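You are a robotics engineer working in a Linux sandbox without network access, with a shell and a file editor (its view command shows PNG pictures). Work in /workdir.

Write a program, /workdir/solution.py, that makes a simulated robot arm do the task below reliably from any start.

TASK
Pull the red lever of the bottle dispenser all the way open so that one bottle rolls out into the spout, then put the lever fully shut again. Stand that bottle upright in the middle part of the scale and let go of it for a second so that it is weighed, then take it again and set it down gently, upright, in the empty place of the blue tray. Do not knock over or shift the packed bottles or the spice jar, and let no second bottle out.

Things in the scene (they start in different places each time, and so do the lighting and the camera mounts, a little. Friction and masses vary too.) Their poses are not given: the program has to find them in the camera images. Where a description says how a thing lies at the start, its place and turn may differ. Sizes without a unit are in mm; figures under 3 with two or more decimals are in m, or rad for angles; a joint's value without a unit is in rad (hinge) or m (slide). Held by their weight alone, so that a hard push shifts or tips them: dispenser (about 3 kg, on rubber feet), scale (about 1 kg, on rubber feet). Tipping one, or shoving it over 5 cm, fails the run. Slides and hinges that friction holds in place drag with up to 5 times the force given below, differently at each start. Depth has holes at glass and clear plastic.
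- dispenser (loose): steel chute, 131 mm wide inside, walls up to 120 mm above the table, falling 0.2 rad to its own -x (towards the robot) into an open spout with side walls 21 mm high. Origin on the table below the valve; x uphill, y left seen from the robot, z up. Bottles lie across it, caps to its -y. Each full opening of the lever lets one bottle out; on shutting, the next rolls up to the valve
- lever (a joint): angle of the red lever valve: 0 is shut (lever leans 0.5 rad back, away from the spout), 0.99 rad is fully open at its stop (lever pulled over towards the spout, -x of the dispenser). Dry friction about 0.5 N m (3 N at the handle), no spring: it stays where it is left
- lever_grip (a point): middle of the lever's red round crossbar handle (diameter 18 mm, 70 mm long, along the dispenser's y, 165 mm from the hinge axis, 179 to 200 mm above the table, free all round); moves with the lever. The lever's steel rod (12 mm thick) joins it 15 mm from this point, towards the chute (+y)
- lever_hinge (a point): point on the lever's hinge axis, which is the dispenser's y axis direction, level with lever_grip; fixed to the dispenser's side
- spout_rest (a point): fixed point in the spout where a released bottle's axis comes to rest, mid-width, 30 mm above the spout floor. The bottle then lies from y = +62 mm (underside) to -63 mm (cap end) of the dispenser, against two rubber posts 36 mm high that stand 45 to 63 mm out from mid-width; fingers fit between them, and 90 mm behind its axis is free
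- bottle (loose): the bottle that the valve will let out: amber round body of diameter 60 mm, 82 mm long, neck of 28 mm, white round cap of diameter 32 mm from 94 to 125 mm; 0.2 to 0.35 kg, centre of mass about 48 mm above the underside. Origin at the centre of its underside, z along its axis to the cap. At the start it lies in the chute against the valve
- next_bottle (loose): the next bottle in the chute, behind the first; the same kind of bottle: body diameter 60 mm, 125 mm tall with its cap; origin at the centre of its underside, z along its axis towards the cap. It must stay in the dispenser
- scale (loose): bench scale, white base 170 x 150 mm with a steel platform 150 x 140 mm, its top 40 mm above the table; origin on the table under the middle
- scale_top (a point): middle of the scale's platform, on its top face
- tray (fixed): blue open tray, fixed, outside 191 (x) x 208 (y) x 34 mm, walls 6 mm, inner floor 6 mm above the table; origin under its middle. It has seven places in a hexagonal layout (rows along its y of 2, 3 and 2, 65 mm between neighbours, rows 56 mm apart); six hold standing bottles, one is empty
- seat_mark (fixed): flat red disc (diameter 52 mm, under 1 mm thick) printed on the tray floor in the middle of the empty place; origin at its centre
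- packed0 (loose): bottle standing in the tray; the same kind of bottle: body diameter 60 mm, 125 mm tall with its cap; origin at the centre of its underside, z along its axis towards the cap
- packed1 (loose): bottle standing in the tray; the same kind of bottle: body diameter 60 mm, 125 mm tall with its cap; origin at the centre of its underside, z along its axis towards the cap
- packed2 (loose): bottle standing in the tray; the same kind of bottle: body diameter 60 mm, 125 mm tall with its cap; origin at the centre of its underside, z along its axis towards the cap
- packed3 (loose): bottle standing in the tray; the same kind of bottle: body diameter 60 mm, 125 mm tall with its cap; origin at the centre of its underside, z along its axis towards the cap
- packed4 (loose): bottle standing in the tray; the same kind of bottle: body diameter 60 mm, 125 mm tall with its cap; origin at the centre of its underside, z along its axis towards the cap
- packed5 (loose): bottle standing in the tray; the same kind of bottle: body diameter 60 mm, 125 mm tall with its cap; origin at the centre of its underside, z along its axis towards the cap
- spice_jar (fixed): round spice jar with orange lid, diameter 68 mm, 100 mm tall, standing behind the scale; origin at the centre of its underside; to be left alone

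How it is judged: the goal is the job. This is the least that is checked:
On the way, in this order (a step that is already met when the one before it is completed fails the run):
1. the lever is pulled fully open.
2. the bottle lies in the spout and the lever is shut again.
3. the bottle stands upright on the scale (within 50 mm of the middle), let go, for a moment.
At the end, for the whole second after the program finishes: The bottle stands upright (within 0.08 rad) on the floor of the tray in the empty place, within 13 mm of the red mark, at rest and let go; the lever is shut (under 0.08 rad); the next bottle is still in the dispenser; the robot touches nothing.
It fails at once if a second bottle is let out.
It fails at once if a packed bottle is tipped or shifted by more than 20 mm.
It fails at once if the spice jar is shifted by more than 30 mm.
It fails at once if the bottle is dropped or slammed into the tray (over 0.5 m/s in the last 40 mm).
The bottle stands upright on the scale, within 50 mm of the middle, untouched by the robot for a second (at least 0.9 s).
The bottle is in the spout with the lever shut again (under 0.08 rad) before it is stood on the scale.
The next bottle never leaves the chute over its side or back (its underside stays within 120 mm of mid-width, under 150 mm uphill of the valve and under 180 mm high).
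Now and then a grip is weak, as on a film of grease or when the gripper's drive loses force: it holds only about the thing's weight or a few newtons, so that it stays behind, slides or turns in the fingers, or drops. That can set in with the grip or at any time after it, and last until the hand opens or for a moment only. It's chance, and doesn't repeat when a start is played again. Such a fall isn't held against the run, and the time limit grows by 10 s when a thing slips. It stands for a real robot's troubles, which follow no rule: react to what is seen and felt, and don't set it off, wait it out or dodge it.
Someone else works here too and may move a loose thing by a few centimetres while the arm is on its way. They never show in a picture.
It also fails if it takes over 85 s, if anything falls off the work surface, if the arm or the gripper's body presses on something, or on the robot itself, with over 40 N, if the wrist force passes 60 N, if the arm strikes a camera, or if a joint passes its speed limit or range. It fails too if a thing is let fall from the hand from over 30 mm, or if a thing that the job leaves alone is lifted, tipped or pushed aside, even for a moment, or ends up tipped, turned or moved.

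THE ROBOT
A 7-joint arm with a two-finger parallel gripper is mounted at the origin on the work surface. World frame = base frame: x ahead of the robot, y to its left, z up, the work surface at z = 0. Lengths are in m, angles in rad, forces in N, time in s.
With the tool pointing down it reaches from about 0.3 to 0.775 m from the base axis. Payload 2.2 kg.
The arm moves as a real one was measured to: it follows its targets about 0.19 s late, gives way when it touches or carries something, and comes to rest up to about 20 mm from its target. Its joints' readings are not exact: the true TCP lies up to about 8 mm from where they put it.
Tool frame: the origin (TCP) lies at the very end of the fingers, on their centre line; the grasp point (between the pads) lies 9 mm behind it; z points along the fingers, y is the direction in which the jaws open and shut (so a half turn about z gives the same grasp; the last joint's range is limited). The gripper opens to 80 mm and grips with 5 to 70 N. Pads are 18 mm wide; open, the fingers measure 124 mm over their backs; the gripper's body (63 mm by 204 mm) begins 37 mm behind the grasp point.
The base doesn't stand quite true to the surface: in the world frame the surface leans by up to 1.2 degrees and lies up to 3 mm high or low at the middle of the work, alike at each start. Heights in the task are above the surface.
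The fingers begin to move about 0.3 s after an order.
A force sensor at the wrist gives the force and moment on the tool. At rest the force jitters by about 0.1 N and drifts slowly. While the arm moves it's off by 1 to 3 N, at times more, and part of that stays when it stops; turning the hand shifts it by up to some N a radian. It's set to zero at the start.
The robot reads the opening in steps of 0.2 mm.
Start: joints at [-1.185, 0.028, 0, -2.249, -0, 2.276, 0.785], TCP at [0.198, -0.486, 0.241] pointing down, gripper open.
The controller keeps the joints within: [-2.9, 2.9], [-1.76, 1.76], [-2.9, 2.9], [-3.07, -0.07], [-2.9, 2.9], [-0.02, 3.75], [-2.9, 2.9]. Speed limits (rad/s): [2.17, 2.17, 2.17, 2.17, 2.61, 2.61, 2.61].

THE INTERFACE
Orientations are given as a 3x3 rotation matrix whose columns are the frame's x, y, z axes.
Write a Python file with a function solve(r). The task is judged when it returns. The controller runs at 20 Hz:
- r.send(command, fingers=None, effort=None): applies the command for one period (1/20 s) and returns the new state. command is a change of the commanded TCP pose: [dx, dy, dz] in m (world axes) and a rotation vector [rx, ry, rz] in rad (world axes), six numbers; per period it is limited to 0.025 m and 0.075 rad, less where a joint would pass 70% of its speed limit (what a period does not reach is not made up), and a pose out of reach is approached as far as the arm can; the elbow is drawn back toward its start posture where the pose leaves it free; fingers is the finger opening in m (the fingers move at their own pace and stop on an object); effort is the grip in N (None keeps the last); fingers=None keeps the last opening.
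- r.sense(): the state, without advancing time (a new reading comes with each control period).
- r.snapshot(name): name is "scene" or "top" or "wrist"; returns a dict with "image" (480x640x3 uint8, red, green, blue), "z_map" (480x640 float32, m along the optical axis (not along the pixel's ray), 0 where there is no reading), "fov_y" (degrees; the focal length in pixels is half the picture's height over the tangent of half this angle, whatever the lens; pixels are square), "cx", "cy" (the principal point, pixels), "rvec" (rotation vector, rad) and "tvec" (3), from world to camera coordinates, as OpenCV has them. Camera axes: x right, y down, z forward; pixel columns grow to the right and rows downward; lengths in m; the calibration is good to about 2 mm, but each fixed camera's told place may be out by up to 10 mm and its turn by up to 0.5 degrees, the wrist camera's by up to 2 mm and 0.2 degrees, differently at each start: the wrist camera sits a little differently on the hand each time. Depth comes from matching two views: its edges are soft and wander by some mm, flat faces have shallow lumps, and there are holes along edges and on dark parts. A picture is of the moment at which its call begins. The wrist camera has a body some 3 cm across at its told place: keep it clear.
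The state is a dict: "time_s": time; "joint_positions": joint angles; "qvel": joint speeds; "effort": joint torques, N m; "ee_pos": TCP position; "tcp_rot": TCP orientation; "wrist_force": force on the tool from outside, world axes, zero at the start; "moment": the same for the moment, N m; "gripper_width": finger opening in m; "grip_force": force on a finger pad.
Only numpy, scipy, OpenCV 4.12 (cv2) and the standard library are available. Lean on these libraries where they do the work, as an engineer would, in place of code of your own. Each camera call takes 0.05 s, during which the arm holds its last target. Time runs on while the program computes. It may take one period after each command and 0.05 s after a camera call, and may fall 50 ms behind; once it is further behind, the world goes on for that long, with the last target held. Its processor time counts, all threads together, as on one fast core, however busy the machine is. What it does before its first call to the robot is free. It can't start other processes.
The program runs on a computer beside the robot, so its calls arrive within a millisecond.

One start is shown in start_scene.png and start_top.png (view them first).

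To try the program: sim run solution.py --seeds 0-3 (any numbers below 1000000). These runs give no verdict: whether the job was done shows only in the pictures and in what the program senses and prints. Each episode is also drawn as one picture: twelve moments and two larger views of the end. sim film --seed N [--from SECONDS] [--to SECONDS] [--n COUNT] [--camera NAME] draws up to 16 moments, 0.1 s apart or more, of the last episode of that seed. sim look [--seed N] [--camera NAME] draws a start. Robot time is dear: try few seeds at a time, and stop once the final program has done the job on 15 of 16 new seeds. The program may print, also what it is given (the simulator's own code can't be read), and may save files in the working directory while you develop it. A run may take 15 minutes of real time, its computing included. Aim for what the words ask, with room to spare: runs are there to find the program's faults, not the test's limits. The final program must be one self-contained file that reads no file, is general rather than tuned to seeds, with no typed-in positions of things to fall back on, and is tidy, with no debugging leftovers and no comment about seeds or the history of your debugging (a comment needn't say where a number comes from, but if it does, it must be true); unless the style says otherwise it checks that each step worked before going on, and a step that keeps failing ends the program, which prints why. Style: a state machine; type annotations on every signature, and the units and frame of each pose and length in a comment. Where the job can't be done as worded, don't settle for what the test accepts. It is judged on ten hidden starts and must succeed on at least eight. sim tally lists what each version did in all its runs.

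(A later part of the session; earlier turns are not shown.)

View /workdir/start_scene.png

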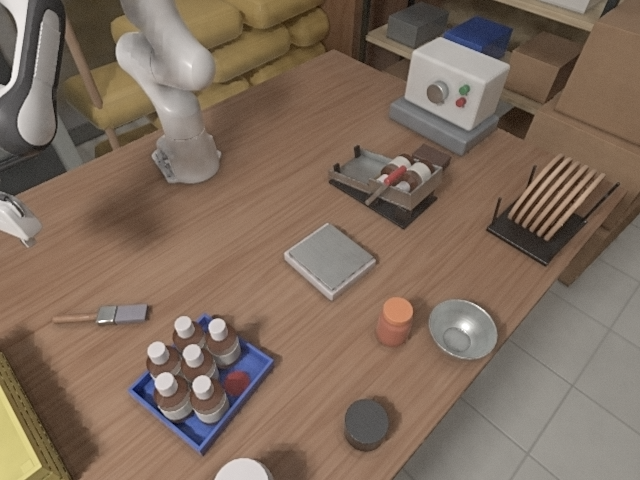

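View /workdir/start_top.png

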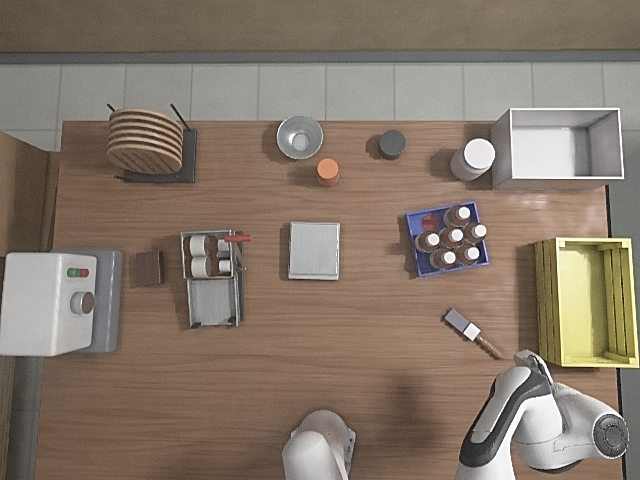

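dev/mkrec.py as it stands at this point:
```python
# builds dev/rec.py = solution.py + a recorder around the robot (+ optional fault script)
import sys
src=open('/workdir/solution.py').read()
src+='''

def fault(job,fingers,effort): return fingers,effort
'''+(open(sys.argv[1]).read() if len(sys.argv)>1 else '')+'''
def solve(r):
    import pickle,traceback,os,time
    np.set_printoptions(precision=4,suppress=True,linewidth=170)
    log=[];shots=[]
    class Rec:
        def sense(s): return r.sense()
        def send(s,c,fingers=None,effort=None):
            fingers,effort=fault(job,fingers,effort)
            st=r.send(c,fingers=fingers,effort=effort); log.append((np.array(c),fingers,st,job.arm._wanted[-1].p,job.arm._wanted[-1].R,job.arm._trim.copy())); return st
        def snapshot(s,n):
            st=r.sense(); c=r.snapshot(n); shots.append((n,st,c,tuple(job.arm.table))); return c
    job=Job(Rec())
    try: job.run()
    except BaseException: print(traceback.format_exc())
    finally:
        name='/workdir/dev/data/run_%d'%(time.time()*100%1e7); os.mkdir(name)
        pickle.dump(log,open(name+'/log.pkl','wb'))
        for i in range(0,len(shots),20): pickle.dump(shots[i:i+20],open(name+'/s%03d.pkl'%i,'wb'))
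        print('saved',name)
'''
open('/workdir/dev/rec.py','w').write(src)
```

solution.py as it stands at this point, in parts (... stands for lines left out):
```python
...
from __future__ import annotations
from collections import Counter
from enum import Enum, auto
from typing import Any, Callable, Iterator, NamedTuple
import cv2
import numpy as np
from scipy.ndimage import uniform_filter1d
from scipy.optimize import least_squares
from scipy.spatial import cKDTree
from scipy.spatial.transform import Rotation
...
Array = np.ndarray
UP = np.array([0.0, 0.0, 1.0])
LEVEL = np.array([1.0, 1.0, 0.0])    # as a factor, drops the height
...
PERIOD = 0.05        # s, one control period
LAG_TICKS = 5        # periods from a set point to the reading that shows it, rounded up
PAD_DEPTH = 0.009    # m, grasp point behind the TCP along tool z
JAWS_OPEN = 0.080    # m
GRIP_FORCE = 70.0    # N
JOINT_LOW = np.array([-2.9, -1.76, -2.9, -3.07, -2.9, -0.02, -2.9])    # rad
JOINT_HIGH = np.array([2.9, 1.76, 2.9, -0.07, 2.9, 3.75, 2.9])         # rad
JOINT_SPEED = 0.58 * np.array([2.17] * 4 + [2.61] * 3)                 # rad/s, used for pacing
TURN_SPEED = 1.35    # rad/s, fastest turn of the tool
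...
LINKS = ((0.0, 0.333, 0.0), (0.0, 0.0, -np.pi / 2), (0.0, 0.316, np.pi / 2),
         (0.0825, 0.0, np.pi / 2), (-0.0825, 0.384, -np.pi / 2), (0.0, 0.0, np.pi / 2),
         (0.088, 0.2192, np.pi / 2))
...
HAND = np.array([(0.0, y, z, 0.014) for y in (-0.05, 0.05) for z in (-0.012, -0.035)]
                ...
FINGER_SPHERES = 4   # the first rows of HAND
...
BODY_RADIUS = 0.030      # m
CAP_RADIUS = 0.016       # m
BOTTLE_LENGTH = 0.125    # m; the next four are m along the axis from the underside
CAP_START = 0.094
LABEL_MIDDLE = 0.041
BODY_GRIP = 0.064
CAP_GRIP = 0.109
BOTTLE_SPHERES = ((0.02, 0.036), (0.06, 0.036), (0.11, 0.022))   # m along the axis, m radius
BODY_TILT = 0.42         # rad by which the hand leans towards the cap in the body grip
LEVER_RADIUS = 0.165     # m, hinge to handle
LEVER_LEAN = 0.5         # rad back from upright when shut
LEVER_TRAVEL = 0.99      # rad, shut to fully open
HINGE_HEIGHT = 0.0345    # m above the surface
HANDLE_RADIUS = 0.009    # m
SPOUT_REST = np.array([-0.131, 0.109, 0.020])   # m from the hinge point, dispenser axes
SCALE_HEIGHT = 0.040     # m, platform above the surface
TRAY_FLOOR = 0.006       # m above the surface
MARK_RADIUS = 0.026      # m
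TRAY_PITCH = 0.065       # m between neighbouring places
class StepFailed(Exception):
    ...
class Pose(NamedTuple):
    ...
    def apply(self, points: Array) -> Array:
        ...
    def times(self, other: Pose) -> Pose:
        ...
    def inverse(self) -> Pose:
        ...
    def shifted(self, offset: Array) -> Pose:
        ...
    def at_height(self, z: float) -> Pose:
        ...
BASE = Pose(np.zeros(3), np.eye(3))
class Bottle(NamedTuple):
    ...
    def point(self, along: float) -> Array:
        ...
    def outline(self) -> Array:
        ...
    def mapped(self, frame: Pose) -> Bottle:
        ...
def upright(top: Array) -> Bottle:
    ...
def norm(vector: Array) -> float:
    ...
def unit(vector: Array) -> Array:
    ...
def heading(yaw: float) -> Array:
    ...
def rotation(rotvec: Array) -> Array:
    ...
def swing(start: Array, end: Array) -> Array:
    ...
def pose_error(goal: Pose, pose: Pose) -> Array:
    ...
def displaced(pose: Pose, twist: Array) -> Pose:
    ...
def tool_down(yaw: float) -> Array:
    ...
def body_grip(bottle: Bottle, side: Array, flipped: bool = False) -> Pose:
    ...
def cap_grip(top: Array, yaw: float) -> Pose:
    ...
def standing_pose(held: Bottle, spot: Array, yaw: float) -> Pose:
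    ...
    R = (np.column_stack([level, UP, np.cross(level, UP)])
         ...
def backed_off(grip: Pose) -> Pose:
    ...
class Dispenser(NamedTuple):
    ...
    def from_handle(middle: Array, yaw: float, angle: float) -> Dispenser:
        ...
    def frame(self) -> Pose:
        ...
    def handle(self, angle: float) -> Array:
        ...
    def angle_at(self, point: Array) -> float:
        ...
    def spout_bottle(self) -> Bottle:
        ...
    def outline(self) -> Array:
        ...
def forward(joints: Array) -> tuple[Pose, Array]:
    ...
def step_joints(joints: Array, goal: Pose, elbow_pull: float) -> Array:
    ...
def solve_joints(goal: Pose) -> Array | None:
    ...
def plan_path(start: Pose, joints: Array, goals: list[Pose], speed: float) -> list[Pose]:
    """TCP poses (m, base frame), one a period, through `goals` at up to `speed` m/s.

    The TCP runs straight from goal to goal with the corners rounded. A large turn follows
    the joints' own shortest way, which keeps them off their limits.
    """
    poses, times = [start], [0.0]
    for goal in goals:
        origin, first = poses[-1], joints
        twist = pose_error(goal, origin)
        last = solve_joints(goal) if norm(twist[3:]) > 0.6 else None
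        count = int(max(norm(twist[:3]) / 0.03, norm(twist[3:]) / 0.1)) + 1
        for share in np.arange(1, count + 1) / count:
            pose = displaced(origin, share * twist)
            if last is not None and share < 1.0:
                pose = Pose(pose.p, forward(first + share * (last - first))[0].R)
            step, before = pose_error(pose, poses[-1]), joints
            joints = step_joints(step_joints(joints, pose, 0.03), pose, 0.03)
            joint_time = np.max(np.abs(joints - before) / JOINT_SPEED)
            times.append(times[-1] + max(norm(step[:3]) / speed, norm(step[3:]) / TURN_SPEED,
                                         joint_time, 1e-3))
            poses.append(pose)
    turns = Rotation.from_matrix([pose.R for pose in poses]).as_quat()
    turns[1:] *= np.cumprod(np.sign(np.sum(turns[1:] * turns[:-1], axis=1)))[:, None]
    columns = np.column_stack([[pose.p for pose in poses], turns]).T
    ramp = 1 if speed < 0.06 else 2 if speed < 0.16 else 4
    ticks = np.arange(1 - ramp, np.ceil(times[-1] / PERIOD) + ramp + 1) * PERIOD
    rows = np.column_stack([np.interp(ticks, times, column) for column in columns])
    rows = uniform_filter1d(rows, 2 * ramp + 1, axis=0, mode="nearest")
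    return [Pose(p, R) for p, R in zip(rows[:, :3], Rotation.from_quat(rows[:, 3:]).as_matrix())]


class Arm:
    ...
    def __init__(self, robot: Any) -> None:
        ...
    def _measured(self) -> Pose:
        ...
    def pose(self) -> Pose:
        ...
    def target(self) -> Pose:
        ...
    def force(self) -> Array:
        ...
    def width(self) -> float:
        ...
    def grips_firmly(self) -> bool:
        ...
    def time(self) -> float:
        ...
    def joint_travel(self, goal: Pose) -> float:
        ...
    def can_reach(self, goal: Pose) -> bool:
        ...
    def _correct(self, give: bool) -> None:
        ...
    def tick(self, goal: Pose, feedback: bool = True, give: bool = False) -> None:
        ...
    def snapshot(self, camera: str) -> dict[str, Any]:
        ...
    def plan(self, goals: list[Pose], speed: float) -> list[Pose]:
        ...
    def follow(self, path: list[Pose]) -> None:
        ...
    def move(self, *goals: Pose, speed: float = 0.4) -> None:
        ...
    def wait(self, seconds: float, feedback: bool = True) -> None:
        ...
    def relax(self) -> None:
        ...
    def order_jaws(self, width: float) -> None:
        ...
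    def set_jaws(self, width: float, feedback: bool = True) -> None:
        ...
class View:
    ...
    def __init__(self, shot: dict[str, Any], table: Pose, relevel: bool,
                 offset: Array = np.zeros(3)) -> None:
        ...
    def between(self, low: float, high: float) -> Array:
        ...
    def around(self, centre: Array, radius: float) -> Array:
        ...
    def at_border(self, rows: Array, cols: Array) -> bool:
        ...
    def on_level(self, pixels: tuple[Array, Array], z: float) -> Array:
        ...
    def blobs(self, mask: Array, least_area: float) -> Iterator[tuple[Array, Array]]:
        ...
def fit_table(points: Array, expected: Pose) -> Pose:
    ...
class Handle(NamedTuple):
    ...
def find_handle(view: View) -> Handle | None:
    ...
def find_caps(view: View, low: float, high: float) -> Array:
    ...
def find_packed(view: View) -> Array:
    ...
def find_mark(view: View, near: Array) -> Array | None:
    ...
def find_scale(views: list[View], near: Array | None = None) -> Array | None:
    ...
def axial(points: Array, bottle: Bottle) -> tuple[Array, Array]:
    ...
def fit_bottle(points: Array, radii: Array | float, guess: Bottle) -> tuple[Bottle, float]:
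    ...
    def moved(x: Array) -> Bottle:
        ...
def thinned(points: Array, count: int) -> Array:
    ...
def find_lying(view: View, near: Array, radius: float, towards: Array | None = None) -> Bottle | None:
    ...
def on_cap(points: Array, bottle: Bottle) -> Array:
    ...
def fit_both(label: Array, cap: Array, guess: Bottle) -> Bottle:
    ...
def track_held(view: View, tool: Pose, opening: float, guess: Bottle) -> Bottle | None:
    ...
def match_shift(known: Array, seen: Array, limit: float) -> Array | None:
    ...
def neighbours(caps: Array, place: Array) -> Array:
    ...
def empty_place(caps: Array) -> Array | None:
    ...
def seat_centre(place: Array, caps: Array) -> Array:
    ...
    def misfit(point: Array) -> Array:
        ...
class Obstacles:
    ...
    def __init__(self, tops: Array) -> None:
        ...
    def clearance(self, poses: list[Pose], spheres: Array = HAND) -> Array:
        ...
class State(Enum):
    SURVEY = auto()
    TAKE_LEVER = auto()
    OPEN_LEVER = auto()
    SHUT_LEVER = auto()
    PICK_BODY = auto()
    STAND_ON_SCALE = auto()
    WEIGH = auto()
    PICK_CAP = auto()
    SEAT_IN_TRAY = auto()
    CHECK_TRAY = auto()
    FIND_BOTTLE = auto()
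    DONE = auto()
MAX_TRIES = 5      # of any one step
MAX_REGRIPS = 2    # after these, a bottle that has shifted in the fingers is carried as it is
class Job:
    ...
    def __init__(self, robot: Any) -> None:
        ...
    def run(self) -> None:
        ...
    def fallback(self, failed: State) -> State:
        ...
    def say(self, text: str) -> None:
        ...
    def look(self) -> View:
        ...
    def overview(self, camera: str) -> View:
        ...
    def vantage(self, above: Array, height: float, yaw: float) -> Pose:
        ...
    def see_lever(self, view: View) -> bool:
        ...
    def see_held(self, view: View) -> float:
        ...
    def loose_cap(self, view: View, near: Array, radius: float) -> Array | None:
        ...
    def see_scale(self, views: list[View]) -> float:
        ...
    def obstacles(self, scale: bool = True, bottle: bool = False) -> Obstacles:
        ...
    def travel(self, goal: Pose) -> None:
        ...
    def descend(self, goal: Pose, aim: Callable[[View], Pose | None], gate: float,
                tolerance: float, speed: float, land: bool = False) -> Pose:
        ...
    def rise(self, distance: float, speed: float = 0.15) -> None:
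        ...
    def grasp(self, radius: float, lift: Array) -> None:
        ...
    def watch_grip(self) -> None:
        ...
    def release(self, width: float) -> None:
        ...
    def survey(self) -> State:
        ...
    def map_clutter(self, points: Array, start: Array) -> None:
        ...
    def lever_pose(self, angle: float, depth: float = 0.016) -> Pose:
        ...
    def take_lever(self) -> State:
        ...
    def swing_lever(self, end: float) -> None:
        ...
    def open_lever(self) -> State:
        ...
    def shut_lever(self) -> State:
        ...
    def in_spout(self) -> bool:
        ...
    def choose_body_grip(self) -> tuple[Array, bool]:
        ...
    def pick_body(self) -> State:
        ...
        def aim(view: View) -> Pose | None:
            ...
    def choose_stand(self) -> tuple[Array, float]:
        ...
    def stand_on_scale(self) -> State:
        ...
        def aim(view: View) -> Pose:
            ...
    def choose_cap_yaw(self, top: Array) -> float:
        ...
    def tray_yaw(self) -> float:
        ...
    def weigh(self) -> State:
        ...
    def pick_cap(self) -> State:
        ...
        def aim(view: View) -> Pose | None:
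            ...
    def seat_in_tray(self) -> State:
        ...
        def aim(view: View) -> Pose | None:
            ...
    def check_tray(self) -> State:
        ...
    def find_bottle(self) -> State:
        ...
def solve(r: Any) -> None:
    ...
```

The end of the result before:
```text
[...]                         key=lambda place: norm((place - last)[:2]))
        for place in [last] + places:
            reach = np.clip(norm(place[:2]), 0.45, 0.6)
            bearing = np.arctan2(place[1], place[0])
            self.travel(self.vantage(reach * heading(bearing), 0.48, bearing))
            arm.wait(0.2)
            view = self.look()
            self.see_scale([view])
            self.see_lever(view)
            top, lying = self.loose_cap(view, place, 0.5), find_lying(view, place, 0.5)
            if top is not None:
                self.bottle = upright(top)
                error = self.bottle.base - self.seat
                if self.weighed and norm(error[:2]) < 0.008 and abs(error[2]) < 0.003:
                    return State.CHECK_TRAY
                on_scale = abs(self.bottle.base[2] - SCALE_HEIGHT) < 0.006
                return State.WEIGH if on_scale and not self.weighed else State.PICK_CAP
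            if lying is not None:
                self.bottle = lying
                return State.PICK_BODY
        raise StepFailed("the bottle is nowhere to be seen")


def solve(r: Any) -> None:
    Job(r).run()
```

```bash
cd /workdir; python3 - <<'EOF'
exec(open('/workdir/dev/ed.py').read())
rep("        last = solve_joints(goal) if norm(twist[3:]) > 0.6 else None\n",
"""        wraps = abs(joints[6]) + norm(twist[3:]) > JOINT_HIGH[6]
        last = solve_joints(goal) if wraps or norm(twist[3:]) > 0.6 else None
""")
save()
EOF
sed -n 322,720p solution.py
```

```bash
cd /workdir; sed -n 720,1090p solution.py
```

```bash
cd /workdir; python3 dev/mkrec.py dev/flip.py; cp dev/rec.py dev/fault_run.py; sim run dev/fault_run.py --seeds 13
```

```text
        self._wanted = [self._sent] * (LAG_TICKS + 1)    # m, base frame: recent set points
        self._trim = np.zeros(6)                         # m and rad, base axes: integral term
        self._push = np.zeros(6)                         # m and rad, base axes: proportional term
        self._jaws = JAWS_OPEN                           # m, ordered opening

    def _measured(self) -> Pose:
        return Pose(np.array(self.state["ee_pos"]), np.array(self.state["tcp_rot"]))

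    @property
    def pose(self) -> Pose:
        """Measured TCP pose (m, table frame)."""
        return self.table.inverse().times(self._measured())

    @property
    def target(self) -> Pose:
        """Present set point (m, table frame)."""
        return self.table.inverse().times(self._wanted[-1])

    @property
    def force(self) -> Array:
        """Force on the tool (N, table axes)."""
        return self.table.R.T @ np.array(self.state["wrist_force"])

    @property
    def width(self) -> float:
        """Opening of the jaws (m)."""
        return float(self.state["gripper_width"])

    @property
    def grips_firmly(self) -> bool:
        return bool(self.state["grip_force"] > GRIP_FORCE / 2)

    @property
    def time(self) -> float:
        return float(self.state["time_s"])

    def joint_travel(self, goal: Pose) -> float:
        """Largest joint turn (rad) from here to `goal` (m, table frame); inf if out of reach."""
        joints = solve_joints(self.table.times(goal))
        return np.inf if joints is None else float(np.abs(joints - self.state["joint_positions"]).max())

    def can_reach(self, goal: Pose) -> bool:
        """Whether the joints can take the TCP to `goal` (m, table frame)."""
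        return bool(np.isfinite(self.joint_travel(goal)))

    def _correct(self, give: bool) -> None:
        """Update the feedback terms; with `give`, level errors of position are let be."""
        due = displaced(self._wanted[0], 0.4 * pose_error(self._wanted[1], self._wanted[0]))
        error = pose_error(due, self._measured())
        if give:
            error[:2] = 0.0
        # The arm swings easily about its base, so it takes less gain in that direction.
        around = np.r_[unit(np.cross(UP, due.p)), np.zeros(3)]
        swinging = around * (error @ around)
        travel = pose_error(self._wanted[-1], due) / (LAG_TICKS * PERIOD)
        if norm(travel[:3]) < 0.13 and norm(travel[3:]) < 0.15:
            self._trim += PERIOD * (3.2 * error - 1.0 * swinging)
        push = 0.7 * error - 0.55 * swinging
        self._push = push / max(1.0, norm(push[:3]) / 0.012, norm(push[3:]) / 0.04)

    def tick(self, goal: Pose, feedback: bool = True, give: bool = False) -> None:
        """Run one period with set point `goal` (m, table frame); `give` yields to level forces."""
        self._wanted = self._wanted[1:] + [self.table.times(goal)]
        if feedback:
            self._correct(give)
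        step = pose_error(displaced(self._wanted[-1], self._trim + self._push), self._sent)
        step /= max(1.0, norm(step[:3]) / 0.0245, norm(step[3:]) / 0.074)
        self._sent = displaced(self._sent, step)
        self.state = self.robot.send(step, fingers=self._jaws, effort=GRIP_FORCE)
        if self.watch:
            self.watch()

    def snapshot(self, camera: str) -> dict[str, Any]:
        """Take a picture, during which the arm holds its set point for a period."""
        shot = self.robot.snapshot(camera)
        self._wanted = self._wanted[1:] + self._wanted[-1:]
        self.state = self.robot.sense()
        return shot

    def plan(self, goals: list[Pose], speed: float) -> list[Pose]:
        """Set points (m, table frame) from here through `goals` at up to `speed` m/s."""
        path = plan_path(self._wanted[-1], np.array(self.state["joint_positions"]),
                         [self.table.times(goal) for goal in goals], speed)
        to_table = self.table.inverse()
        return [to_table.times(pose) for pose in path]

    def follow(self, path: list[Pose]) -> None:
        """Run through set points (m, table frame), one a period."""
        for pose in path:
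            self.tick(pose)

    def move(self, *goals: Pose, speed: float = 0.4) -> None:
        """Go through `goals` (m, table frame) at up to `speed` m/s."""
        self.follow(self.plan(list(goals), speed))

    def wait(self, seconds: float, feedback: bool = True) -> None:
        for _ in range(round(seconds / PERIOD)):
            self.tick(self.target, feedback)

    def relax(self) -> None:
        """Stop pressing: make the measured pose the set point."""
        self._wanted = [self._measured()] * (LAG_TICKS + 1)
        self._push = np.zeros(6)

    def order_jaws(self, width: float) -> None:
        """Have the jaws go to `width` m while the arm carries on."""
        self._jaws = width

    def set_jaws(self, width: float, feedback: bool = True) -> None:
        """Send the jaws to `width` m and wait until they arrive or stop on something."""
        self.order_jaws(width)
        widths = [self.width]
        while len(widths) < 40 and abs(self.width - width) > 0.001:
            self.wait(PERIOD, feedback)
            widths.append(self.width)
            if len(widths) > 10 and np.ptp(widths[-3:]) < 0.0003:
                return


# ================================================================ perception
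class View:
    """One picture as colour masks and a point (m, table frame) for each pixel."""

    def __init__(self, shot: dict[str, Any], table: Pose, relevel: bool,
                 offset: Array = np.zeros(3)) -> None:
        """`table` is the expected table frame (m, base frame); `offset` (m) moves the camera."""
        depth = np.asarray(shot["z_map"], np.float32)
        rows, cols = depth.shape
        self.focal = rows / 2 / np.tan(np.radians(shot["fov_y"]) / 2)    # pixels
        self.depth, self.valid = depth, depth > 0
        self._rays = np.ones((rows, cols, 3), np.float32)
        self._rays[..., 0] = (np.arange(cols) - shot["cx"]) / self.focal
        self._rays[..., 1] = ((np.arange(rows) - shot["cy"]) / self.focal)[:, None]
        local = self._rays * depth[..., None]
        camera = Pose(np.ravel(shot["tvec"]), rotation(shot["rvec"])).inverse().shifted(offset)
        if relevel:
            table = fit_table(camera.apply(local[::8, ::8][self.valid[::8, ::8]]), table)
        self.table = table                                # m, base frame
        self.camera = table.inverse().times(camera)       # m, table frame
        self.points = cv2.transform(local, np.column_stack([self.camera.R, self.camera.p]))
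        self.height = self.points[..., 2]
        hue, saturation, value = cv2.split(cv2.cvtColor(shot["image"], cv2.COLOR_RGB2HSV))
        self.white = self.valid & (saturation < 70) & (value > 50)
        self.red = ((hue < 6) | (hue > 165)) & (saturation > 80) & (value > 20)

    def between(self, low: float, high: float) -> Array:
        """Mask of the pixels from `low` to `high` m above the surface."""
        return self.valid & (self.height > low) & (self.height < high)

    def around(self, centre: Array, radius: float) -> Array:
        """Mask of the pixels within `radius` m of the vertical through `centre` (table frame)."""
        x, y = self.points[..., 0] - np.float32(centre[0]), self.points[..., 1] - np.float32(centre[1])
        return self.valid & (x * x + y * y < radius ** 2)

    def at_border(self, rows: Array, cols: Array) -> bool:
        """Whether any of these pixels touch the picture's edge."""
        return any(index.min() < 2 or index.max() > size - 3
                   for index, size in zip((rows, cols), self.depth.shape))

    def on_level(self, pixels: tuple[Array, Array], z: float) -> Array:
        """Where the pixels' rays meet the level z: x and y (m, table frame)."""
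        rays = self._rays[pixels] @ self.camera.R.T
        return (self.camera.p + rays * ((z - self.camera.p[2]) / rays[:, 2:]))[:, :2]

    def blobs(self, mask: Array, least_area: float) -> Iterator[tuple[Array, Array]]:
        """Pixel indices of each patch of `mask` that covers `least_area` m^2, largest first."""
        _, labels, stats, _ = cv2.connectedComponentsWithStats(mask.astype(np.uint8), connectivity=4)
        for index in 1 + np.argsort(-stats[1:, cv2.CC_STAT_AREA]):
            left, top, wide, tall, count = stats[index]
            if count < 12:
                return
            rows, cols = np.nonzero(labels[top:top + tall, left:left + wide] == index)
            pixels = (rows + top, cols + left)
            if count * (np.median(self.depth[pixels]) / self.focal) ** 2 >= least_area:
                yield pixels


def fit_table(points: Array, expected: Pose) -> Pose:
    """Table frame from points (m, base frame); `expected` if too little surface shows."""
    heights = expected.inverse().apply(points)[:, 2]
    design = np.column_stack([points[:, :2], np.ones(len(points))])
    for band in (0.022, 0.010, 0.005, 0.003, 0.003):
        inside = np.abs(heights) < band
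        if inside.sum() < 1000:
            return expected
        plane = np.linalg.lstsq(design[inside], points[inside, 2], rcond=None)[0]
        heights = points[:, 2] - design @ plane
    if np.linalg.eigvalsh(np.cov(points[inside, :2].T))[0] < 0.03 ** 2:
        return expected
    return Pose(plane[2] * UP, swing(UP, unit(np.array([-plane[0], -plane[1], 1.0]))))


class Handle(NamedTuple):
    """The lever's handle as seen, in the table frame."""
    middle: Array    # m
    yaw: float       # rad, the dispenser's
    whole: bool      # False if the picture's edge cuts it, so that yaw and length are unsure


def find_handle(view: View) -> Handle | None:
    """The red bar at the height of the lever's handle."""
    for pixels in view.blobs(view.red & view.between(0.155, 0.225), 3e-4):
        z = float(np.percentile(view.height[pixels], 85)) - HANDLE_RADIUS
        outline = view.on_level(pixels, z).astype(np.float32)
        middle, sides, _ = cv2.minAreaRect(outline)
        if 0.045 < max(sides) < 0.09 and min(sides) < 0.03:
            along = np.linalg.eigh(np.cov(outline.T))[1][:, 1]
            return Handle(np.array([*middle, z]), float(np.arctan(-along[0] / along[1])),
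                          not view.at_border(*pixels))
    return None


def find_caps(view: View, low: float, high: float) -> Array:
    """Centres (m, table frame) of the whole, level cap tops from `low` to `high` m up."""
    caps = []
    for pixels in view.blobs(view.white & view.between(low - 0.01, high + 0.01), 3e-4):
        heights = view.height[pixels]
        pixel_size = float(np.median(view.depth[pixels])) / view.focal
        top = float(np.median(heights[heights > np.percentile(heights, 80) - 0.004]))
        flat = heights > top - 0.002 - pixel_size
        rows, cols = pixels[0][flat], pixels[1][flat]
        if flat.sum() < 12 or view.at_border(rows, cols):
            continue
        disc = view.on_level((rows, cols), top)
        radii = 2 * np.sqrt(np.abs(np.linalg.eigvalsh(np.cov(disc.T))))
        if low < top < high and np.all(np.abs(radii - CAP_RADIUS) < 0.0012 + pixel_size):
            hull = cv2.moments(cv2.convexHull((1000 * disc).astype(np.float32)))
            caps.append([hull["m10"] / hull["m00"] / 1000, hull["m01"] / hull["m00"] / 1000, top])
    return np.array(caps).reshape(-1, 3)


def find_packed(view: View) -> Array:
    """Centres (m, table frame) of the cap tops of bottles that stand on the tray's floor."""
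    return find_caps(view, TRAY_FLOOR + BOTTLE_LENGTH - 0.011, TRAY_FLOOR + BOTTLE_LENGTH + 0.011)


def find_mark(view: View, near: Array) -> Array | None:
    """Centre (m, table frame) of the red disc on the tray's floor, if it shows whole at `near`."""
    floor = (view.red & view.between(-0.006, 0.02) & view.around(near, 0.04)).astype(np.uint8)
    for pixels in view.blobs(cv2.morphologyEx(floor, cv2.MORPH_CLOSE, np.ones((3, 3), np.uint8)), 1e-3):
        centre, radius = cv2.minEnclosingCircle(view.on_level(pixels, TRAY_FLOOR).astype(np.float32))
        if abs(radius - MARK_RADIUS) < 0.002:
            return np.array([*centre, TRAY_FLOOR])
    return None


def find_scale(views: list[View], near: Array | None = None) -> Array | None:
    """Middle of the scale's platform (m, table frame); it may be partly hidden."""
    cell, corner, shape = 0.004, np.array([0.2, -0.6]), (175, 300)    # m, m (table frame), cells
    votes = np.zeros(shape, np.float32)
    for view in views:
        points = view.points[view.between(-0.01, SCALE_HEIGHT + 0.006)]
        cells = np.rint((points[:, :2] - corner) / cell).astype(int)
        inside = np.all((cells >= 0) & (cells < shape), axis=1)
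        sign = np.where(points[inside, 2] > SCALE_HEIGHT - 0.006, 1.0, -1.0)
        votes += np.bincount(np.ravel_multi_index(cells[inside].T, shape), sign, votes.size).reshape(shape)
    votes = np.sign(votes)
    x, y = cell * np.mgrid[-30:31, -30:31]
    score = np.full(shape, -1.0, np.float32)
    for yaw in np.arange(12) * np.pi / 24:
        reach = np.maximum(np.abs(x * np.cos(yaw) + y * np.sin(yaw)), np.abs(y * np.cos(yaw) - x * np.sin(yaw)))
        platform, rim = reach < 0.0725, (reach >= 0.0725) & (reach < 0.088)
        kernel = (platform.astype(np.float32) - rim) / (platform | rim).sum()
        score = np.maximum(score, cv2.filter2D(votes, -1, kernel, borderType=cv2.BORDER_CONSTANT))
    places = corner + cell * np.moveaxis(np.indices(shape), 0, -1)
    if near is not None:
        score[np.linalg.norm(places - near[:2], axis=-1) > 0.1] = -1.0
    if score.max() < 0.45:
        return None
    return np.array([*places[score > score.max() - 0.02].mean(axis=0), SCALE_HEIGHT])


def axial(points: Array, bottle: Bottle) -> tuple[Array, Array]:
    """Each point's distance (m) along the bottle's axis from the underside, and from the axis."""
    along = (points - bottle.base) @ bottle.axis
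    return along, np.linalg.norm(points - bottle.base - along[:, None] * bottle.axis, axis=1)


def fit_bottle(points: Array, radii: Array | float, guess: Bottle) -> tuple[Bottle, float]:
    """Move `guess` across its axis until the points (m) lie `radii` from it; also the misfit (m)."""
    across = np.linalg.svd(guess.axis[None])[2][1:]

    def moved(x: Array) -> Bottle:
        axis = unit(guess.axis + x[2:] @ across)
        return Bottle(guess.point(LABEL_MIDDLE) + x[:2] @ across - LABEL_MIDDLE * axis, axis)

    fit = least_squares(lambda x: axial(points, moved(x))[1] - radii, np.zeros(4), loss="soft_l1",
                        f_scale=0.001, x_scale=[0.001, 0.001, 0.03, 0.03], max_nfev=15)
    return moved(fit.x), float(np.percentile(np.abs(fit.fun), 75))


def thinned(points: Array, count: int) -> Array:
    return points[::max(1, len(points) // count)].astype(float)


def find_lying(view: View, near: Array, radius: float, towards: Array | None = None) -> Bottle | None:
    """The bottle that lies within `radius` m of `near` (table frame), found by its label.

    The cap tells which way it points; where the cap is out of the picture, `towards` does.
    The bottles that wait in the chute lie too high to be taken for it.
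    """
    smooth = cv2.blur(view.height, (3, 3))
    slope = cv2.morphologyEx(smooth, cv2.MORPH_GRADIENT, np.ones((3, 3), np.uint8))
    white = view.white & view.around(near, radius + 0.09) & view.between(0.025, 0.13)
    gentle = slope < 0.0012 + 3 * view.depth / view.focal
    for pixels in view.blobs(white & gentle, 5e-4):
        label = thinned(view.points[pixels], 300)
        middle, top = label.mean(axis=0), np.percentile(label[:, 2], 95)
        if norm((middle - near)[:2]) > radius or top > 0.108 or np.ptp(label, axis=0).max() > 0.08:
            continue
        x, y, z = (label - middle).T
        bend = np.linalg.lstsq(np.column_stack([x * x, x * y, y * y, x, y, x ** 0]), z, rcond=None)[0]
        axis = np.r_[np.linalg.eigh([[2 * bend[0], bend[1]], [bend[1], 2 * bend[2]]])[1][:, 1], 0.0]
        centre = np.array([middle[0], middle[1], top - BODY_RADIUS])
        body, misfit = fit_bottle(label, BODY_RADIUS, Bottle(centre - LABEL_MIDDLE * axis, axis))
        ends = np.percentile(axial(label, body)[0], [2, 98])
        width = np.ptp(label @ np.cross(body.axis, UP))
        if misfit > 0.0012 or width < 0.035 or not 0.025 < np.ptp(ends) < 0.046:
            continue
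        options = [Bottle(body.point(ends.mean()) - LABEL_MIDDLE * axis, axis)
                   for axis in (body.axis, -body.axis)]
        if towards is not None:
            return max(options, key=lambda option: option.axis @ towards)
        nearby = view.points[white & view.around(middle, 0.09)]
        caps = [nearby[on_cap(nearby, option)] for option in options]
        best = int(len(caps[1]) > len(caps[0]))
        if len(caps[best]) >= 30:
            return fit_both(label, caps[best], options[best])
    return None


def on_cap(points: Array, bottle: Bottle) -> Array:
    """Which points (m, table frame) lie on the upper side of a lying bottle's cap."""
    along, across = axial(points, bottle)
    return ((along > CAP_START) & (along < BOTTLE_LENGTH - 0.005) & (across < CAP_RADIUS + 0.008)
            & (points[:, 2] > bottle.point(CAP_GRIP)[2] + 0.004))


def fit_both(label: Array, cap: Array, guess: Bottle) -> Bottle:
    """Fit `guess` to points (m) of the label and of the cap's side."""
    label, cap = thinned(label, 200), thinned(cap, 150)
    radii = np.r_[np.full(len(label), BODY_RADIUS), np.full(len(cap), CAP_RADIUS)]
    return fit_bottle(np.vstack([label, cap]), radii, guess)[0]


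def track_held(view: View, tool: Pose, opening: float, guess: Bottle) -> Bottle | None:
    """The bottle (tool frame) between jaws `opening` m apart, the TCP at `tool` (m, table frame)."""
    points = tool.inverse().apply(view.points[::3, ::3][(view.valid & (view.depth < 0.24))[::3, ::3]])
    along, across = axial(points, guess)
    off_fingers = (np.abs(points[:, 1]) < opening / 2 - 0.004) | (points[:, 2] > 0.008)
    points = points[off_fingers & (across < 0.042) & (along > -0.005) & (along < BOTTLE_LENGTH + 0.008)]
    # The body grip shows the label, the flipped body grip the cap, the cap grip both.
    shows_cap, shows_label = guess.axis[0] > -0.5, guess.axis[0] < 0.5
    for band in (0.012, 0.004):
        along, across = axial(points, guess)
        cap = shows_cap & (across < CAP_RADIUS + 0.006) & (along > BODY_GRIP)
        label = shows_label & ~cap & (np.abs(across - BODY_RADIUS) < band) & (along < CAP_START - 0.015)
        if (cap if shows_cap else label).sum() < 60:
            return None
        if shows_cap:
            top = np.percentile(along[cap], 95)
            guess = Bottle(guess.point(top - BOTTLE_LENGTH), guess.axis)
            fit = fit_both(points[label], points[cap & (along < top - 0.003)], guess)
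        else:
            fit = fit_bottle(thinned(points[label], 300), BODY_RADIUS, guess)[0]
            ends = np.percentile(axial(points[label], fit)[0], [2, 98])
            fit = Bottle(fit.point(ends.mean() - LABEL_MIDDLE), fit.axis)
        if label.sum() >= 60:
            along, pivot, axis = LABEL_MIDDLE, fit.point(LABEL_MIDDLE), fit.axis
        else:    # the cap alone is too short to give the direction
            along, pivot = BODY_GRIP, guess.point(BODY_GRIP)
            axis = fit.point(CAP_GRIP) - pivot
        axis = unit(axis * [1.0, 0.0, 1.0])    # flat pads keep the axis square to the jaws
        guess = Bottle(pivot - along * axis, axis)
    return guess


def match_shift(known: Array, seen: Array, limit: float) -> Array | None:
    """Mean level shift (m) from `known` points to the `seen` ones within `limit` m of them."""
    if len(seen) == 0 or len(known) == 0:
        return None
    distances, nearest = cKDTree(known[:, :2]).query(seen[:, :2])
    shifts = (seen - known[nearest])[distances < limit]
    return np.r_[np.median(shifts[:, :2], axis=0), 0.0] if len(shifts) else None


def neighbours(caps: Array, place: Array) -> Array:
    """Those of the caps (m, table frame) that stand next to a place of the tray."""
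    return caps[np.linalg.norm((caps - place)[:, :2], axis=1) < 1.3 * TRAY_PITCH]


def empty_place(caps: Array) -> Array | None:
    """Which of the tray's seven places (m, table frame) six caps leave free."""
    if len(caps) != 6:
        return None
    for middle in (*caps, caps.mean(axis=0)):
        spokes = np.linalg.norm((caps - middle)[:, :2], axis=1)
        ring = caps[spokes > TRAY_PITCH / 2]
        if np.all(np.abs(spokes[spokes > TRAY_PITCH / 2] - TRAY_PITCH) < 0.012):
```

```text
        if np.all(np.abs(spokes[spokes > TRAY_PITCH / 2] - TRAY_PITCH) < 0.012):
            # A full ring balances about the middle, so a gap lies opposite the imbalance.
            gap = np.zeros(2) if len(ring) == 6 else -TRAY_PITCH * unit((ring - middle).sum(axis=0)[:2])
            return np.r_[middle[:2] + gap, TRAY_FLOOR]
    return None


def seat_centre(place: Array, caps: Array) -> Array:
    """The point (m, table frame) at `place` that leaves most room to its neighbours among `caps`.

    At the tray's edge that is a little inwards, as the wall is nearer than they are.
    """
    def misfit(point: Array) -> Array:
        gaps = np.linalg.norm(neighbours(caps, place)[:, :2] - point, axis=1) - (TRAY_PITCH - 0.0006)
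        return np.r_[gaps, 0.7 * (point - place[:2])]

    return np.r_[least_squares(misfit, place[:2]).x, TRAY_FLOOR]


class Obstacles:
    """Things to keep the hand away from, taken as solid from their tops down."""

    def __init__(self, tops: Array) -> None:
        """`tops` are points (m, table frame) on the things."""
        cells = np.rint(tops / [0.01, 0.01, 0.005]).astype(int)
        columns = np.vstack([cells - [0, 0, down] for down in range(0, 48, 3)])
        columns = columns[columns[:, 2] > 0]
        _, first = np.unique(columns @ [1 << 20, 1 << 10, 1], return_index=True)
        self._tree = cKDTree(columns[first] * [0.01, 0.01, 0.005], balanced_tree=False)

    def clearance(self, poses: list[Pose], spheres: Array = HAND) -> Array:
        """Gap (m, up to about 0.05) that the spheres leave at each TCP pose (m, table frame)."""
        centres = np.array([pose.apply(spheres[:, :3]) for pose in poses])
        gaps = self._tree.query(centres, distance_upper_bound=0.11)[0] - spheres[:, 3]
        return np.minimum(gaps.min(axis=1), 0.05)


# ================================================================ the job
class State(Enum):
    SURVEY = auto()
    TAKE_LEVER = auto()
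    OPEN_LEVER = auto()
    SHUT_LEVER = auto()
    PICK_BODY = auto()
    STAND_ON_SCALE = auto()
    WEIGH = auto()
    PICK_CAP = auto()
    SEAT_IN_TRAY = auto()
    CHECK_TRAY = auto()
    FIND_BOTTLE = auto()
    DONE = auto()


MAX_TRIES = 5      # of any one step
MAX_REGRIPS = 2    # after these, a bottle that has shifted in the fingers is carried as it is


class Job:
    """The state machine. Each step checks its own result and names the next state."""

    def __init__(self, robot: Any) -> None:
        self.arm = Arm(robot)
        self.mount = BASE                  # m, wrist camera in the tool frame
        self.offsets = {"top": np.zeros(3), "scene": np.zeros(3)}   # m, errors of the told places
        # What has been seen so far, in m in the table frame:
        self.dispenser = Dispenser(np.zeros(3), 0.0)
        self.scale = np.zeros(3)           # middle of the platform
        self.seat = np.zeros(3)            # middle of the empty place, on the tray's floor
        self.packed = np.zeros((0, 3))     # tops of the packed bottles
        self.clutter = np.zeros((0, 3))    # points on everything but dispenser and scale
        self.scale_shape = np.zeros((0, 3))    # points on the scale, level offsets from its middle
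        self.bottle = Bottle(np.zeros(3), UP)  # where the bottle was last seen or left
        self.held: Bottle | None = None    # m, tool frame: the bottle while it is in the hand
        self.lever = 0.0                   # rad
        self.dispensed = False
        self.weighed = False
        self.regrips = 0

    def run(self) -> None:
        steps = {State.SURVEY: self.survey, State.TAKE_LEVER: self.take_lever,
                 State.OPEN_LEVER: self.open_lever, State.SHUT_LEVER: self.shut_lever,
                 State.PICK_BODY: self.pick_body, State.STAND_ON_SCALE: self.stand_on_scale,
                 State.WEIGH: self.weigh, State.PICK_CAP: self.pick_cap,
                 State.SEAT_IN_TRAY: self.seat_in_tray, State.CHECK_TRAY: self.check_tray,
                 State.FIND_BOTTLE: self.find_bottle}
        tries: Counter[State] = Counter()
        state, trouble = State.SURVEY, "the bottle does not stay in the scale's middle"
        while state is not State.DONE:
            tries[state] += 1
            if tries[state] > MAX_TRIES:
                self.say(f"giving up after {MAX_TRIES} tries of {state.name}: {trouble}")
                return
            self.say(state.name)
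            try:
                state = steps[state]()
            except StepFailed as why:
                trouble = str(why)
                self.say(f"{state.name} failed: {trouble}")
                self.arm.relax()
                state = self.fallback(state)
        self.say("done")

    def fallback(self, failed: State) -> State:
        """Where to go on after the step `failed`."""
        if failed in (State.TAKE_LEVER, State.OPEN_LEVER, State.SHUT_LEVER):
            return State.TAKE_LEVER
        if failed is State.SURVEY or self.held is not None:
            return failed
        return State.FIND_BOTTLE

    def say(self, text: str) -> None:
        print(f"{self.arm.time:5.1f} s  {text}")

    # ------------------------------------------------------------ looking
    def look(self) -> View:
        """A wrist picture. Looking down, it also renews the table frame."""
        downward = self.arm.pose.R[2, 2] < -0.75
        view = View(self.arm.snapshot("wrist"), self.arm.table, downward)
        self.arm.table = view.table
        return view

    def overview(self, camera: str) -> View:
        """A picture from a fixed camera, levelled on the surface as that camera sees it."""
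        return View(self.arm.snapshot(camera), BASE, True, self.offsets[camera])

    def vantage(self, above: Array, height: float, yaw: float) -> Pose:
        """TCP pose that has the camera look straight down on `above` from `height` (m, table frame)."""
        R = tool_down(yaw)
        R = swing(R @ self.mount.R[:, 2], -UP) @ R
        return Pose(np.array([above[0], above[1], height]) - R @ self.mount.p, R)

    def see_lever(self, view: View) -> bool:
        """Update the lever's angle and the dispenser's place; False if the handle is not seen."""
        handle = find_handle(view)
        if handle is None:
            return False
        middle, yaw = handle.middle, handle.yaw
        if not handle.whole:
            sideways, yaw = self.dispenser.frame.R[:, 1], self.dispenser.yaw
            slid = (middle - self.dispenser.hinge) @ sideways
            middle = middle - sideways * np.clip(slid, -0.01, 0.01)
        # The handle's height tells the lean even if the dispenser has moved, except near upright.
        lean = np.arccos(min(1.0, (middle[2] - HINGE_HEIGHT) / LEVER_RADIUS))
        by_place = self.dispenser.angle_at(middle)
        self.lever = LEVER_LEAN + lean * np.sign(by_place - LEVER_LEAN) if lean > 0.3 else by_place
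        self.dispenser = Dispenser.from_handle(middle, yaw, self.lever)
        return True

    def see_held(self, view: View) -> float:
        """Update the bottle's place in the hand; returns how far (m) its underside slid along the pads."""
        seen = track_held(view, view.camera.times(self.mount.inverse()), self.arm.width, self.held)
        if seen is None:
            return np.inf
        moved, self.held = norm((seen.base - self.held.base)[::2]), seen
        return moved

    def loose_cap(self, view: View, near: Array, radius: float) -> Array | None:
        """Top (m, table frame) of a standing bottle within `radius` of `near`, packed ones apart."""
        caps = [cap for cap in find_caps(view, 0.115, 0.175) if norm((cap - near)[:2]) < radius
                and np.linalg.norm(self.packed - cap, axis=1).min() > 0.035]
        return min(caps, key=lambda cap: norm((cap - near)[:2]), default=None)

    def see_scale(self, views: list[View]) -> float:
        """Update the scale's place; returns how far (m) it has moved."""
        seen = find_scale(views, self.scale)
        if seen is None:
            return 0.0
        moved, self.scale = norm(seen - self.scale), seen
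        return moved

    def obstacles(self, scale: bool = True, bottle: bool = False) -> Obstacles:
        """What the hand must keep clear of, with or without the scale and the loose bottle."""
        things = [self.clutter, self.dispenser.outline()]
        if scale:
            things.append(self.scale_shape + self.scale * LEVEL)
        if bottle:
            things.append(self.bottle.outline())
        return Obstacles(np.vstack(things))

    # ------------------------------------------------------------ moving
    def travel(self, goal: Pose) -> None:
        """Go to `goal` (m, table frame) on the lowest level that clears everything."""
        arm, spheres, speed = self.arm, HAND, 0.45
        if self.held is not None:
            bottle = [(*self.held.point(along), radius) for along, radius in BOTTLE_SPHERES]
            spheres, speed = np.vstack([HAND, bottle]), 0.3
        obstacles = self.obstacles(bottle=self.dispensed and self.held is None)
        ends = [arm.target, goal]
        end_gaps = obstacles.clearance(ends, spheres)
        levels = max(end.p[2] for end in ends) + 0.035 * np.arange(6)
        routes = [[goal]] + [[end.at_height(level) for end in ends if level > end.p[2]] + [goal]
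                             for level in levels]
        best, best_margin = [], -np.inf
        for route in routes:
            path = arm.plan(route, speed)
            # A tight start or goal excuses a small gap only close to itself.
            needed = [min(0.03, *(gap + 0.25 * norm(pose.p - end.p) for gap, end in zip(end_gaps, ends)))
                      for pose in path[::2]]
            margin = np.min(obstacles.clearance(path[::2], spheres) - needed)
            if margin > best_margin + 0.001:
                best, best_margin = path, margin
            if margin > -0.004:
                break
        if best_margin < -0.025:
            raise StepFailed("there is no clear way")
        arm.follow(best)

    def descend(self, goal: Pose, aim: Callable[[View], Pose | None], gate: float,
                tolerance: float, speed: float, land: bool = False) -> Pose:
        """Go down to `goal` (m, table frame), which `aim` renews from wrist pictures.

        The TCP passes `gate` m above the goal only when the last picture showed the goal and
        the TCP is within `tolerance` m of the vertical through it. With `land` it creeps on
        until it feels the support; otherwise a touch is a failure. Returns the last goal.
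        """
        arm = self.arm
        forces, first_touch = [], np.inf    # N; m above the goal
        rate, waited, seen, through = 0.0, 0, False, False
        for count in range(240):
            if count % 5 == 0:
                found = aim(self.look())
                seen, goal = found is not None, found or goal
            step = pose_error(goal, arm.target)
            height, miss = -step[2], norm((goal.p - arm.pose.p)[:2])
            if not through and height < gate + 0.015:
                through, waited = seen and miss < tolerance, waited + 1
                if waited > (50 if seen else 15):
                    raise StepFailed("could not line up" if seen else "lost sight of the goal")
            elif through and miss > tolerance + 0.008:
                raise StepFailed("the goal has moved")
            if not through:
                wanted = np.clip(4 * (height - gate), -speed, speed)
            elif land:
                wanted = np.clip(4 * (height - 0.003), 0.02, speed)
            else:
                wanted = min(speed, 0.012 + 5 * height, height / PERIOD)
            rate = min(wanted, rate + 0.025)
            step[2] = 0.0
            step /= max(1.0, norm(step[:2]) / 0.005, norm(step[3:]) / 0.02)
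            arm.tick(displaced(arm.target, step).shifted(-rate * PERIOD * UP))
            forces.append(arm.force[2])
            if len(forces) > 6 and min(forces[-2:]) > np.median(forces[-24:-3]) + (3.5 if land else 6.0):
                arm.relax()
                if not land:
                    raise StepFailed("the hand touched something on the way down")
                above = arm.pose.p[2] - goal.p[2]
                if above < 0.008 or abs(above - first_touch) < 0.004:
                    arm.tick(arm.target.shifted(-0.001 * UP), feedback=False)
                    return goal
                # An early touch may be the sensor's error: it counts only if it is felt twice.
                forces, rate, first_touch = [], 0.0, above
                self.rise(0.018)
            if land and height < -0.025:
                break
            if through and not land and height < 0.001 and arm.pose.p[2] - goal.p[2] < 0.003:
                return goal
        raise StepFailed("the way down did not end where it should")

    def rise(self, distance: float, speed: float = 0.15) -> None:
        """Go straight up by `distance` m."""
        self.arm.move(self.arm.target.shifted(distance * UP), speed=speed)

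    def grasp(self, radius: float, lift: Array) -> None:
        """Close on the bottle where it has `radius` m, move by `lift` (m, table axes), check the hold.

        A bottle that is not held firmly is put back while it is still low.
        """
        arm, opening = self.arm, self.arm.width
        arm.set_jaws(0.0)
        if abs(arm.width - 2 * radius) > 0.004 or not arm.grips_firmly:
            arm.set_jaws(opening, feedback=False)
            raise StepFailed("the jaws did not close firmly on the bottle")
        grip = arm.pose
        self.held, arm.watch = self.bottle.mapped(grip.inverse()), self.watch_grip
        arm.move(arm.target.shifted(lift), speed=0.13)
        arm.wait(0.15)
        moved = self.see_held(self.look())
        self.say(f"moved {moved:.4f} {self.held}")
        if (moved > 0.008 or not arm.grips_firmly) and self.regrips < MAX_REGRIPS:
            self.regrips += 1
            self.descend(grip, lambda view: grip, gate=0.0, tolerance=0.02, speed=0.06, land=True)
            self.release(opening)
            raise StepFailed("the bottle was slipping in the fingers, and has been put back")

    def watch_grip(self) -> None:
        if self.arm.width < CAP_RADIUS:
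            self.bottle = self.held.mapped(self.arm.pose)
            self.held, self.arm.watch = None, None
            raise StepFailed("the bottle slipped out of the fingers")

    def release(self, width: float) -> None:
        """Let go of the bottle that stands on its support, opening the jaws to `width` m."""
        self.bottle = self.held.mapped(self.arm.pose)
        self.held, self.arm.watch = None, None
        self.arm.set_jaws(width, feedback=False)

    # ------------------------------------------------------------ survey
    def survey(self) -> State:
        """Find everything from above, then measure the tray from close by."""
        arm = self.arm
        self.mount = arm.pose.inverse().times(View(arm.snapshot("wrist"), arm.table, False).camera)
        self.offsets = {camera: np.zeros(3) for camera in self.offsets}
        start, top, scene = arm.pose.p, self.overview("top"), self.overview("scene")
        arm.table = top.table
        lever, scale = find_handle(top) or find_handle(scene), find_scale([top])
        rough = {"top": find_packed(top), "scene": find_packed(scene)}
        tray = max(rough.values(), key=len)
        if lever is None or scale is None or len(tray) < 3:
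            arm.move(arm.target.at_height(0.32))
            raise StepFailed("the lever, the scale or the tray is not to be seen")
        arm.move(self.vantage(tray.mean(axis=0), 0.43, 0.0))
        arm.wait(0.25)
        view = self.look()
        close = find_packed(view)
        for camera, caps in rough.items():
            shift = match_shift(caps, close, 0.03)
            self.offsets[camera] = np.zeros(3) if shift is None else shift
        shift = self.offsets["top"]
        unseen = [cap for cap in rough["top"] + shift if np.all(np.linalg.norm(close - cap, axis=1) > 0.03)]
        self.packed = np.vstack([close, *unseen])
        place = empty_place(self.packed)
        if place is None or len(close) < 4:
            arm.move(Pose(start, arm.target.R).at_height(0.32))
            raise StepFailed("the tray is not seen to have one empty place")
        mark = find_mark(view, place)
        self.seat = seat_centre(place if mark is None else mark, self.packed)
        self.say(f"place {place} mark {mark} seat {self.seat} {np.linalg.norm((neighbours(self.packed, place) - self.seat)[:, :2], axis=1)}")
        self.scale = scale + shift
        self.dispenser = Dispenser.from_handle(lever.middle + shift, lever.yaw, 0.0)
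        self.map_clutter(top.points[::2, ::2][top.between(0.02, 0.23)[::2, ::2]] + shift, start)
        return State.TAKE_LEVER

    def map_clutter(self, points: Array, start: Array) -> None:
        """Sort raised points (m, table frame), seen with the TCP at `start`, into obstacles."""
        modelled = np.vstack([self.dispenser.outline(), self.packed])[:, :2]
        robot = np.linspace(0.0, 1.0, 12)[:, None] * start[:2]
        distance = np.linalg.norm((points - self.scale)[:, :2], axis=1)
        keep = ((distance < 0.55) & (cKDTree(robot).query(points[:, :2])[0] > 0.15)
                & np.isinf(cKDTree(modelled).query(points[:, :2], distance_upper_bound=0.028)[0]))
        on_scale = (distance < 0.12) & (points[:, 2] < SCALE_HEIGHT + 0.008)
        # Glass gives no depth, so the packed bottles are drawn in from their caps.
        self.clutter = np.vstack([points[keep & ~on_scale], *(upright(cap).outline() for cap in self.packed)])
        self.scale_shape = points[on_scale] - self.scale * LEVEL

    # ------------------------------------------------------------ lever
    def lever_pose(self, angle: float, depth: float = 0.016) -> Pose:
        """TCP pose (m, table frame) astride the handle, clear of its rod, `depth` m past its middle."""
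        dispenser = self.dispenser
        return Pose(dispenser.handle(angle) + dispenser.frame.R @ [0.0, -0.010, -depth],
                    tool_down(dispenser.yaw + np.pi / 2))

    def take_lever(self) -> State:
        """Put the fingers round the handle, leaving it free to turn between them."""
        arm = self.arm
        arm.order_jaws(0.06)
        if arm.pose.p[2] < 0.23:
            arm.set_jaws(0.06, feedback=False)
            self.rise(0.27 - arm.pose.p[2])
        self.travel(self.lever_pose(self.lever).shifted(0.09 * UP))
        arm.wait(0.1)
        if not self.see_lever(self.look()):
            self.rise(0.1, speed=0.3)
            self.see_lever(self.look())
        self.descend(self.lever_pose(self.lever),
                     lambda view: self.lever_pose(self.lever) if self.see_lever(view) else None,
                     gate=0.04, tolerance=0.005, speed=0.11)
        arm.set_jaws(2 * HANDLE_RADIUS + 0.005)
        if not self.see_lever(self.look()) or norm(self.lever_pose(self.lever).p - arm.pose.p) > 0.01:
            raise StepFailed("the handle is not between the fingers")
        return State.SHUT_LEVER if self.dispensed else State.OPEN_LEVER
```

```text
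seed 13: ran (58.31 s, 1.01 s of it while the program computed)
  peaks (forces smoothed over 0.04 s; joint_speed as a share of its limit): {'wrist_N': 13.2, 'joint_speed': 0.59}; upsets: ['scale was moved 32 mm at 3.1 s']
  printed:
      0.0 s  SURVEY
      1.9 s  place [ 0.4919 -0.3911  0.006 ] mark [ 0.4922 -0.3903  0.006 ] seat [ 0.492 -0.39   0.006] [0.0644 0.0645 0.0645]
      1.9 s  TAKE_LEVER
      5.7 s  OPEN_LEVER
      9.5 s  SHUT_LEVER
     13.7 s  PICK_BODY
     20.1 s  moved 0.0045 Bottle(base=array([-0.0596,  0.0037,  0.0102]), axis=array([ 0.9432, -0.    , -0.3323]))
     20.1 s  STAND_ON_SCALE
     25.7 s  landed [ 2.0614  0.1628 -5.3332]
     27.2 s  WEIGH
     28.8 s  the bottle stands 3 mm from the scale's middle
     28.8 s  PICK_CAP
     31.9 s  moved 0.0015 Bottle(base=array([-0.0015,  0.0008,  0.0966]), axis=array([-0.0065, -0.    , -1.    ]))
     31.9 s  STAND_ON_SCALE
     34.7 s  landed [ 1.0344 -0.6103  1.2547]
     36.5 s  WEIGH
     37.7 s  the bottle stands 9 mm from the scale's middle
     37.7 s  PICK_CAP
     40.9 s  moved 0.0279 Bottle(base=array([0.    , 0.0007, 0.126 ]), axis=array([-0.0112,  0.    , -0.9999]))
     41.0 s  PICK_CAP failed: the bottle slipped out of the fingers
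     41.0 s  FIND_BOTTLE
     43.5 s  PICK_CAP
     48.4 s  moved 0.0011 Bottle(base=array([-0.0005,  0.0007,  0.0967]), axis=array([-0.009,  0.   , -1.   ]))
     48.4 s  SEAT_IN_TRAY
     54.4 s  landed [-0.0979 -0.29    0.4255]
     55.6 s  CHECK_TRAY
     56.9 s  the bottle stands 0.3 mm from its place's middle; the packed bottles in view have moved by up to 0.8 mm
     56.9 s  done
    saved /workdir/dev/data/run_1605888
seed 13 drawn, picture: /workdir/pics/film_18_13.png
1 run
```

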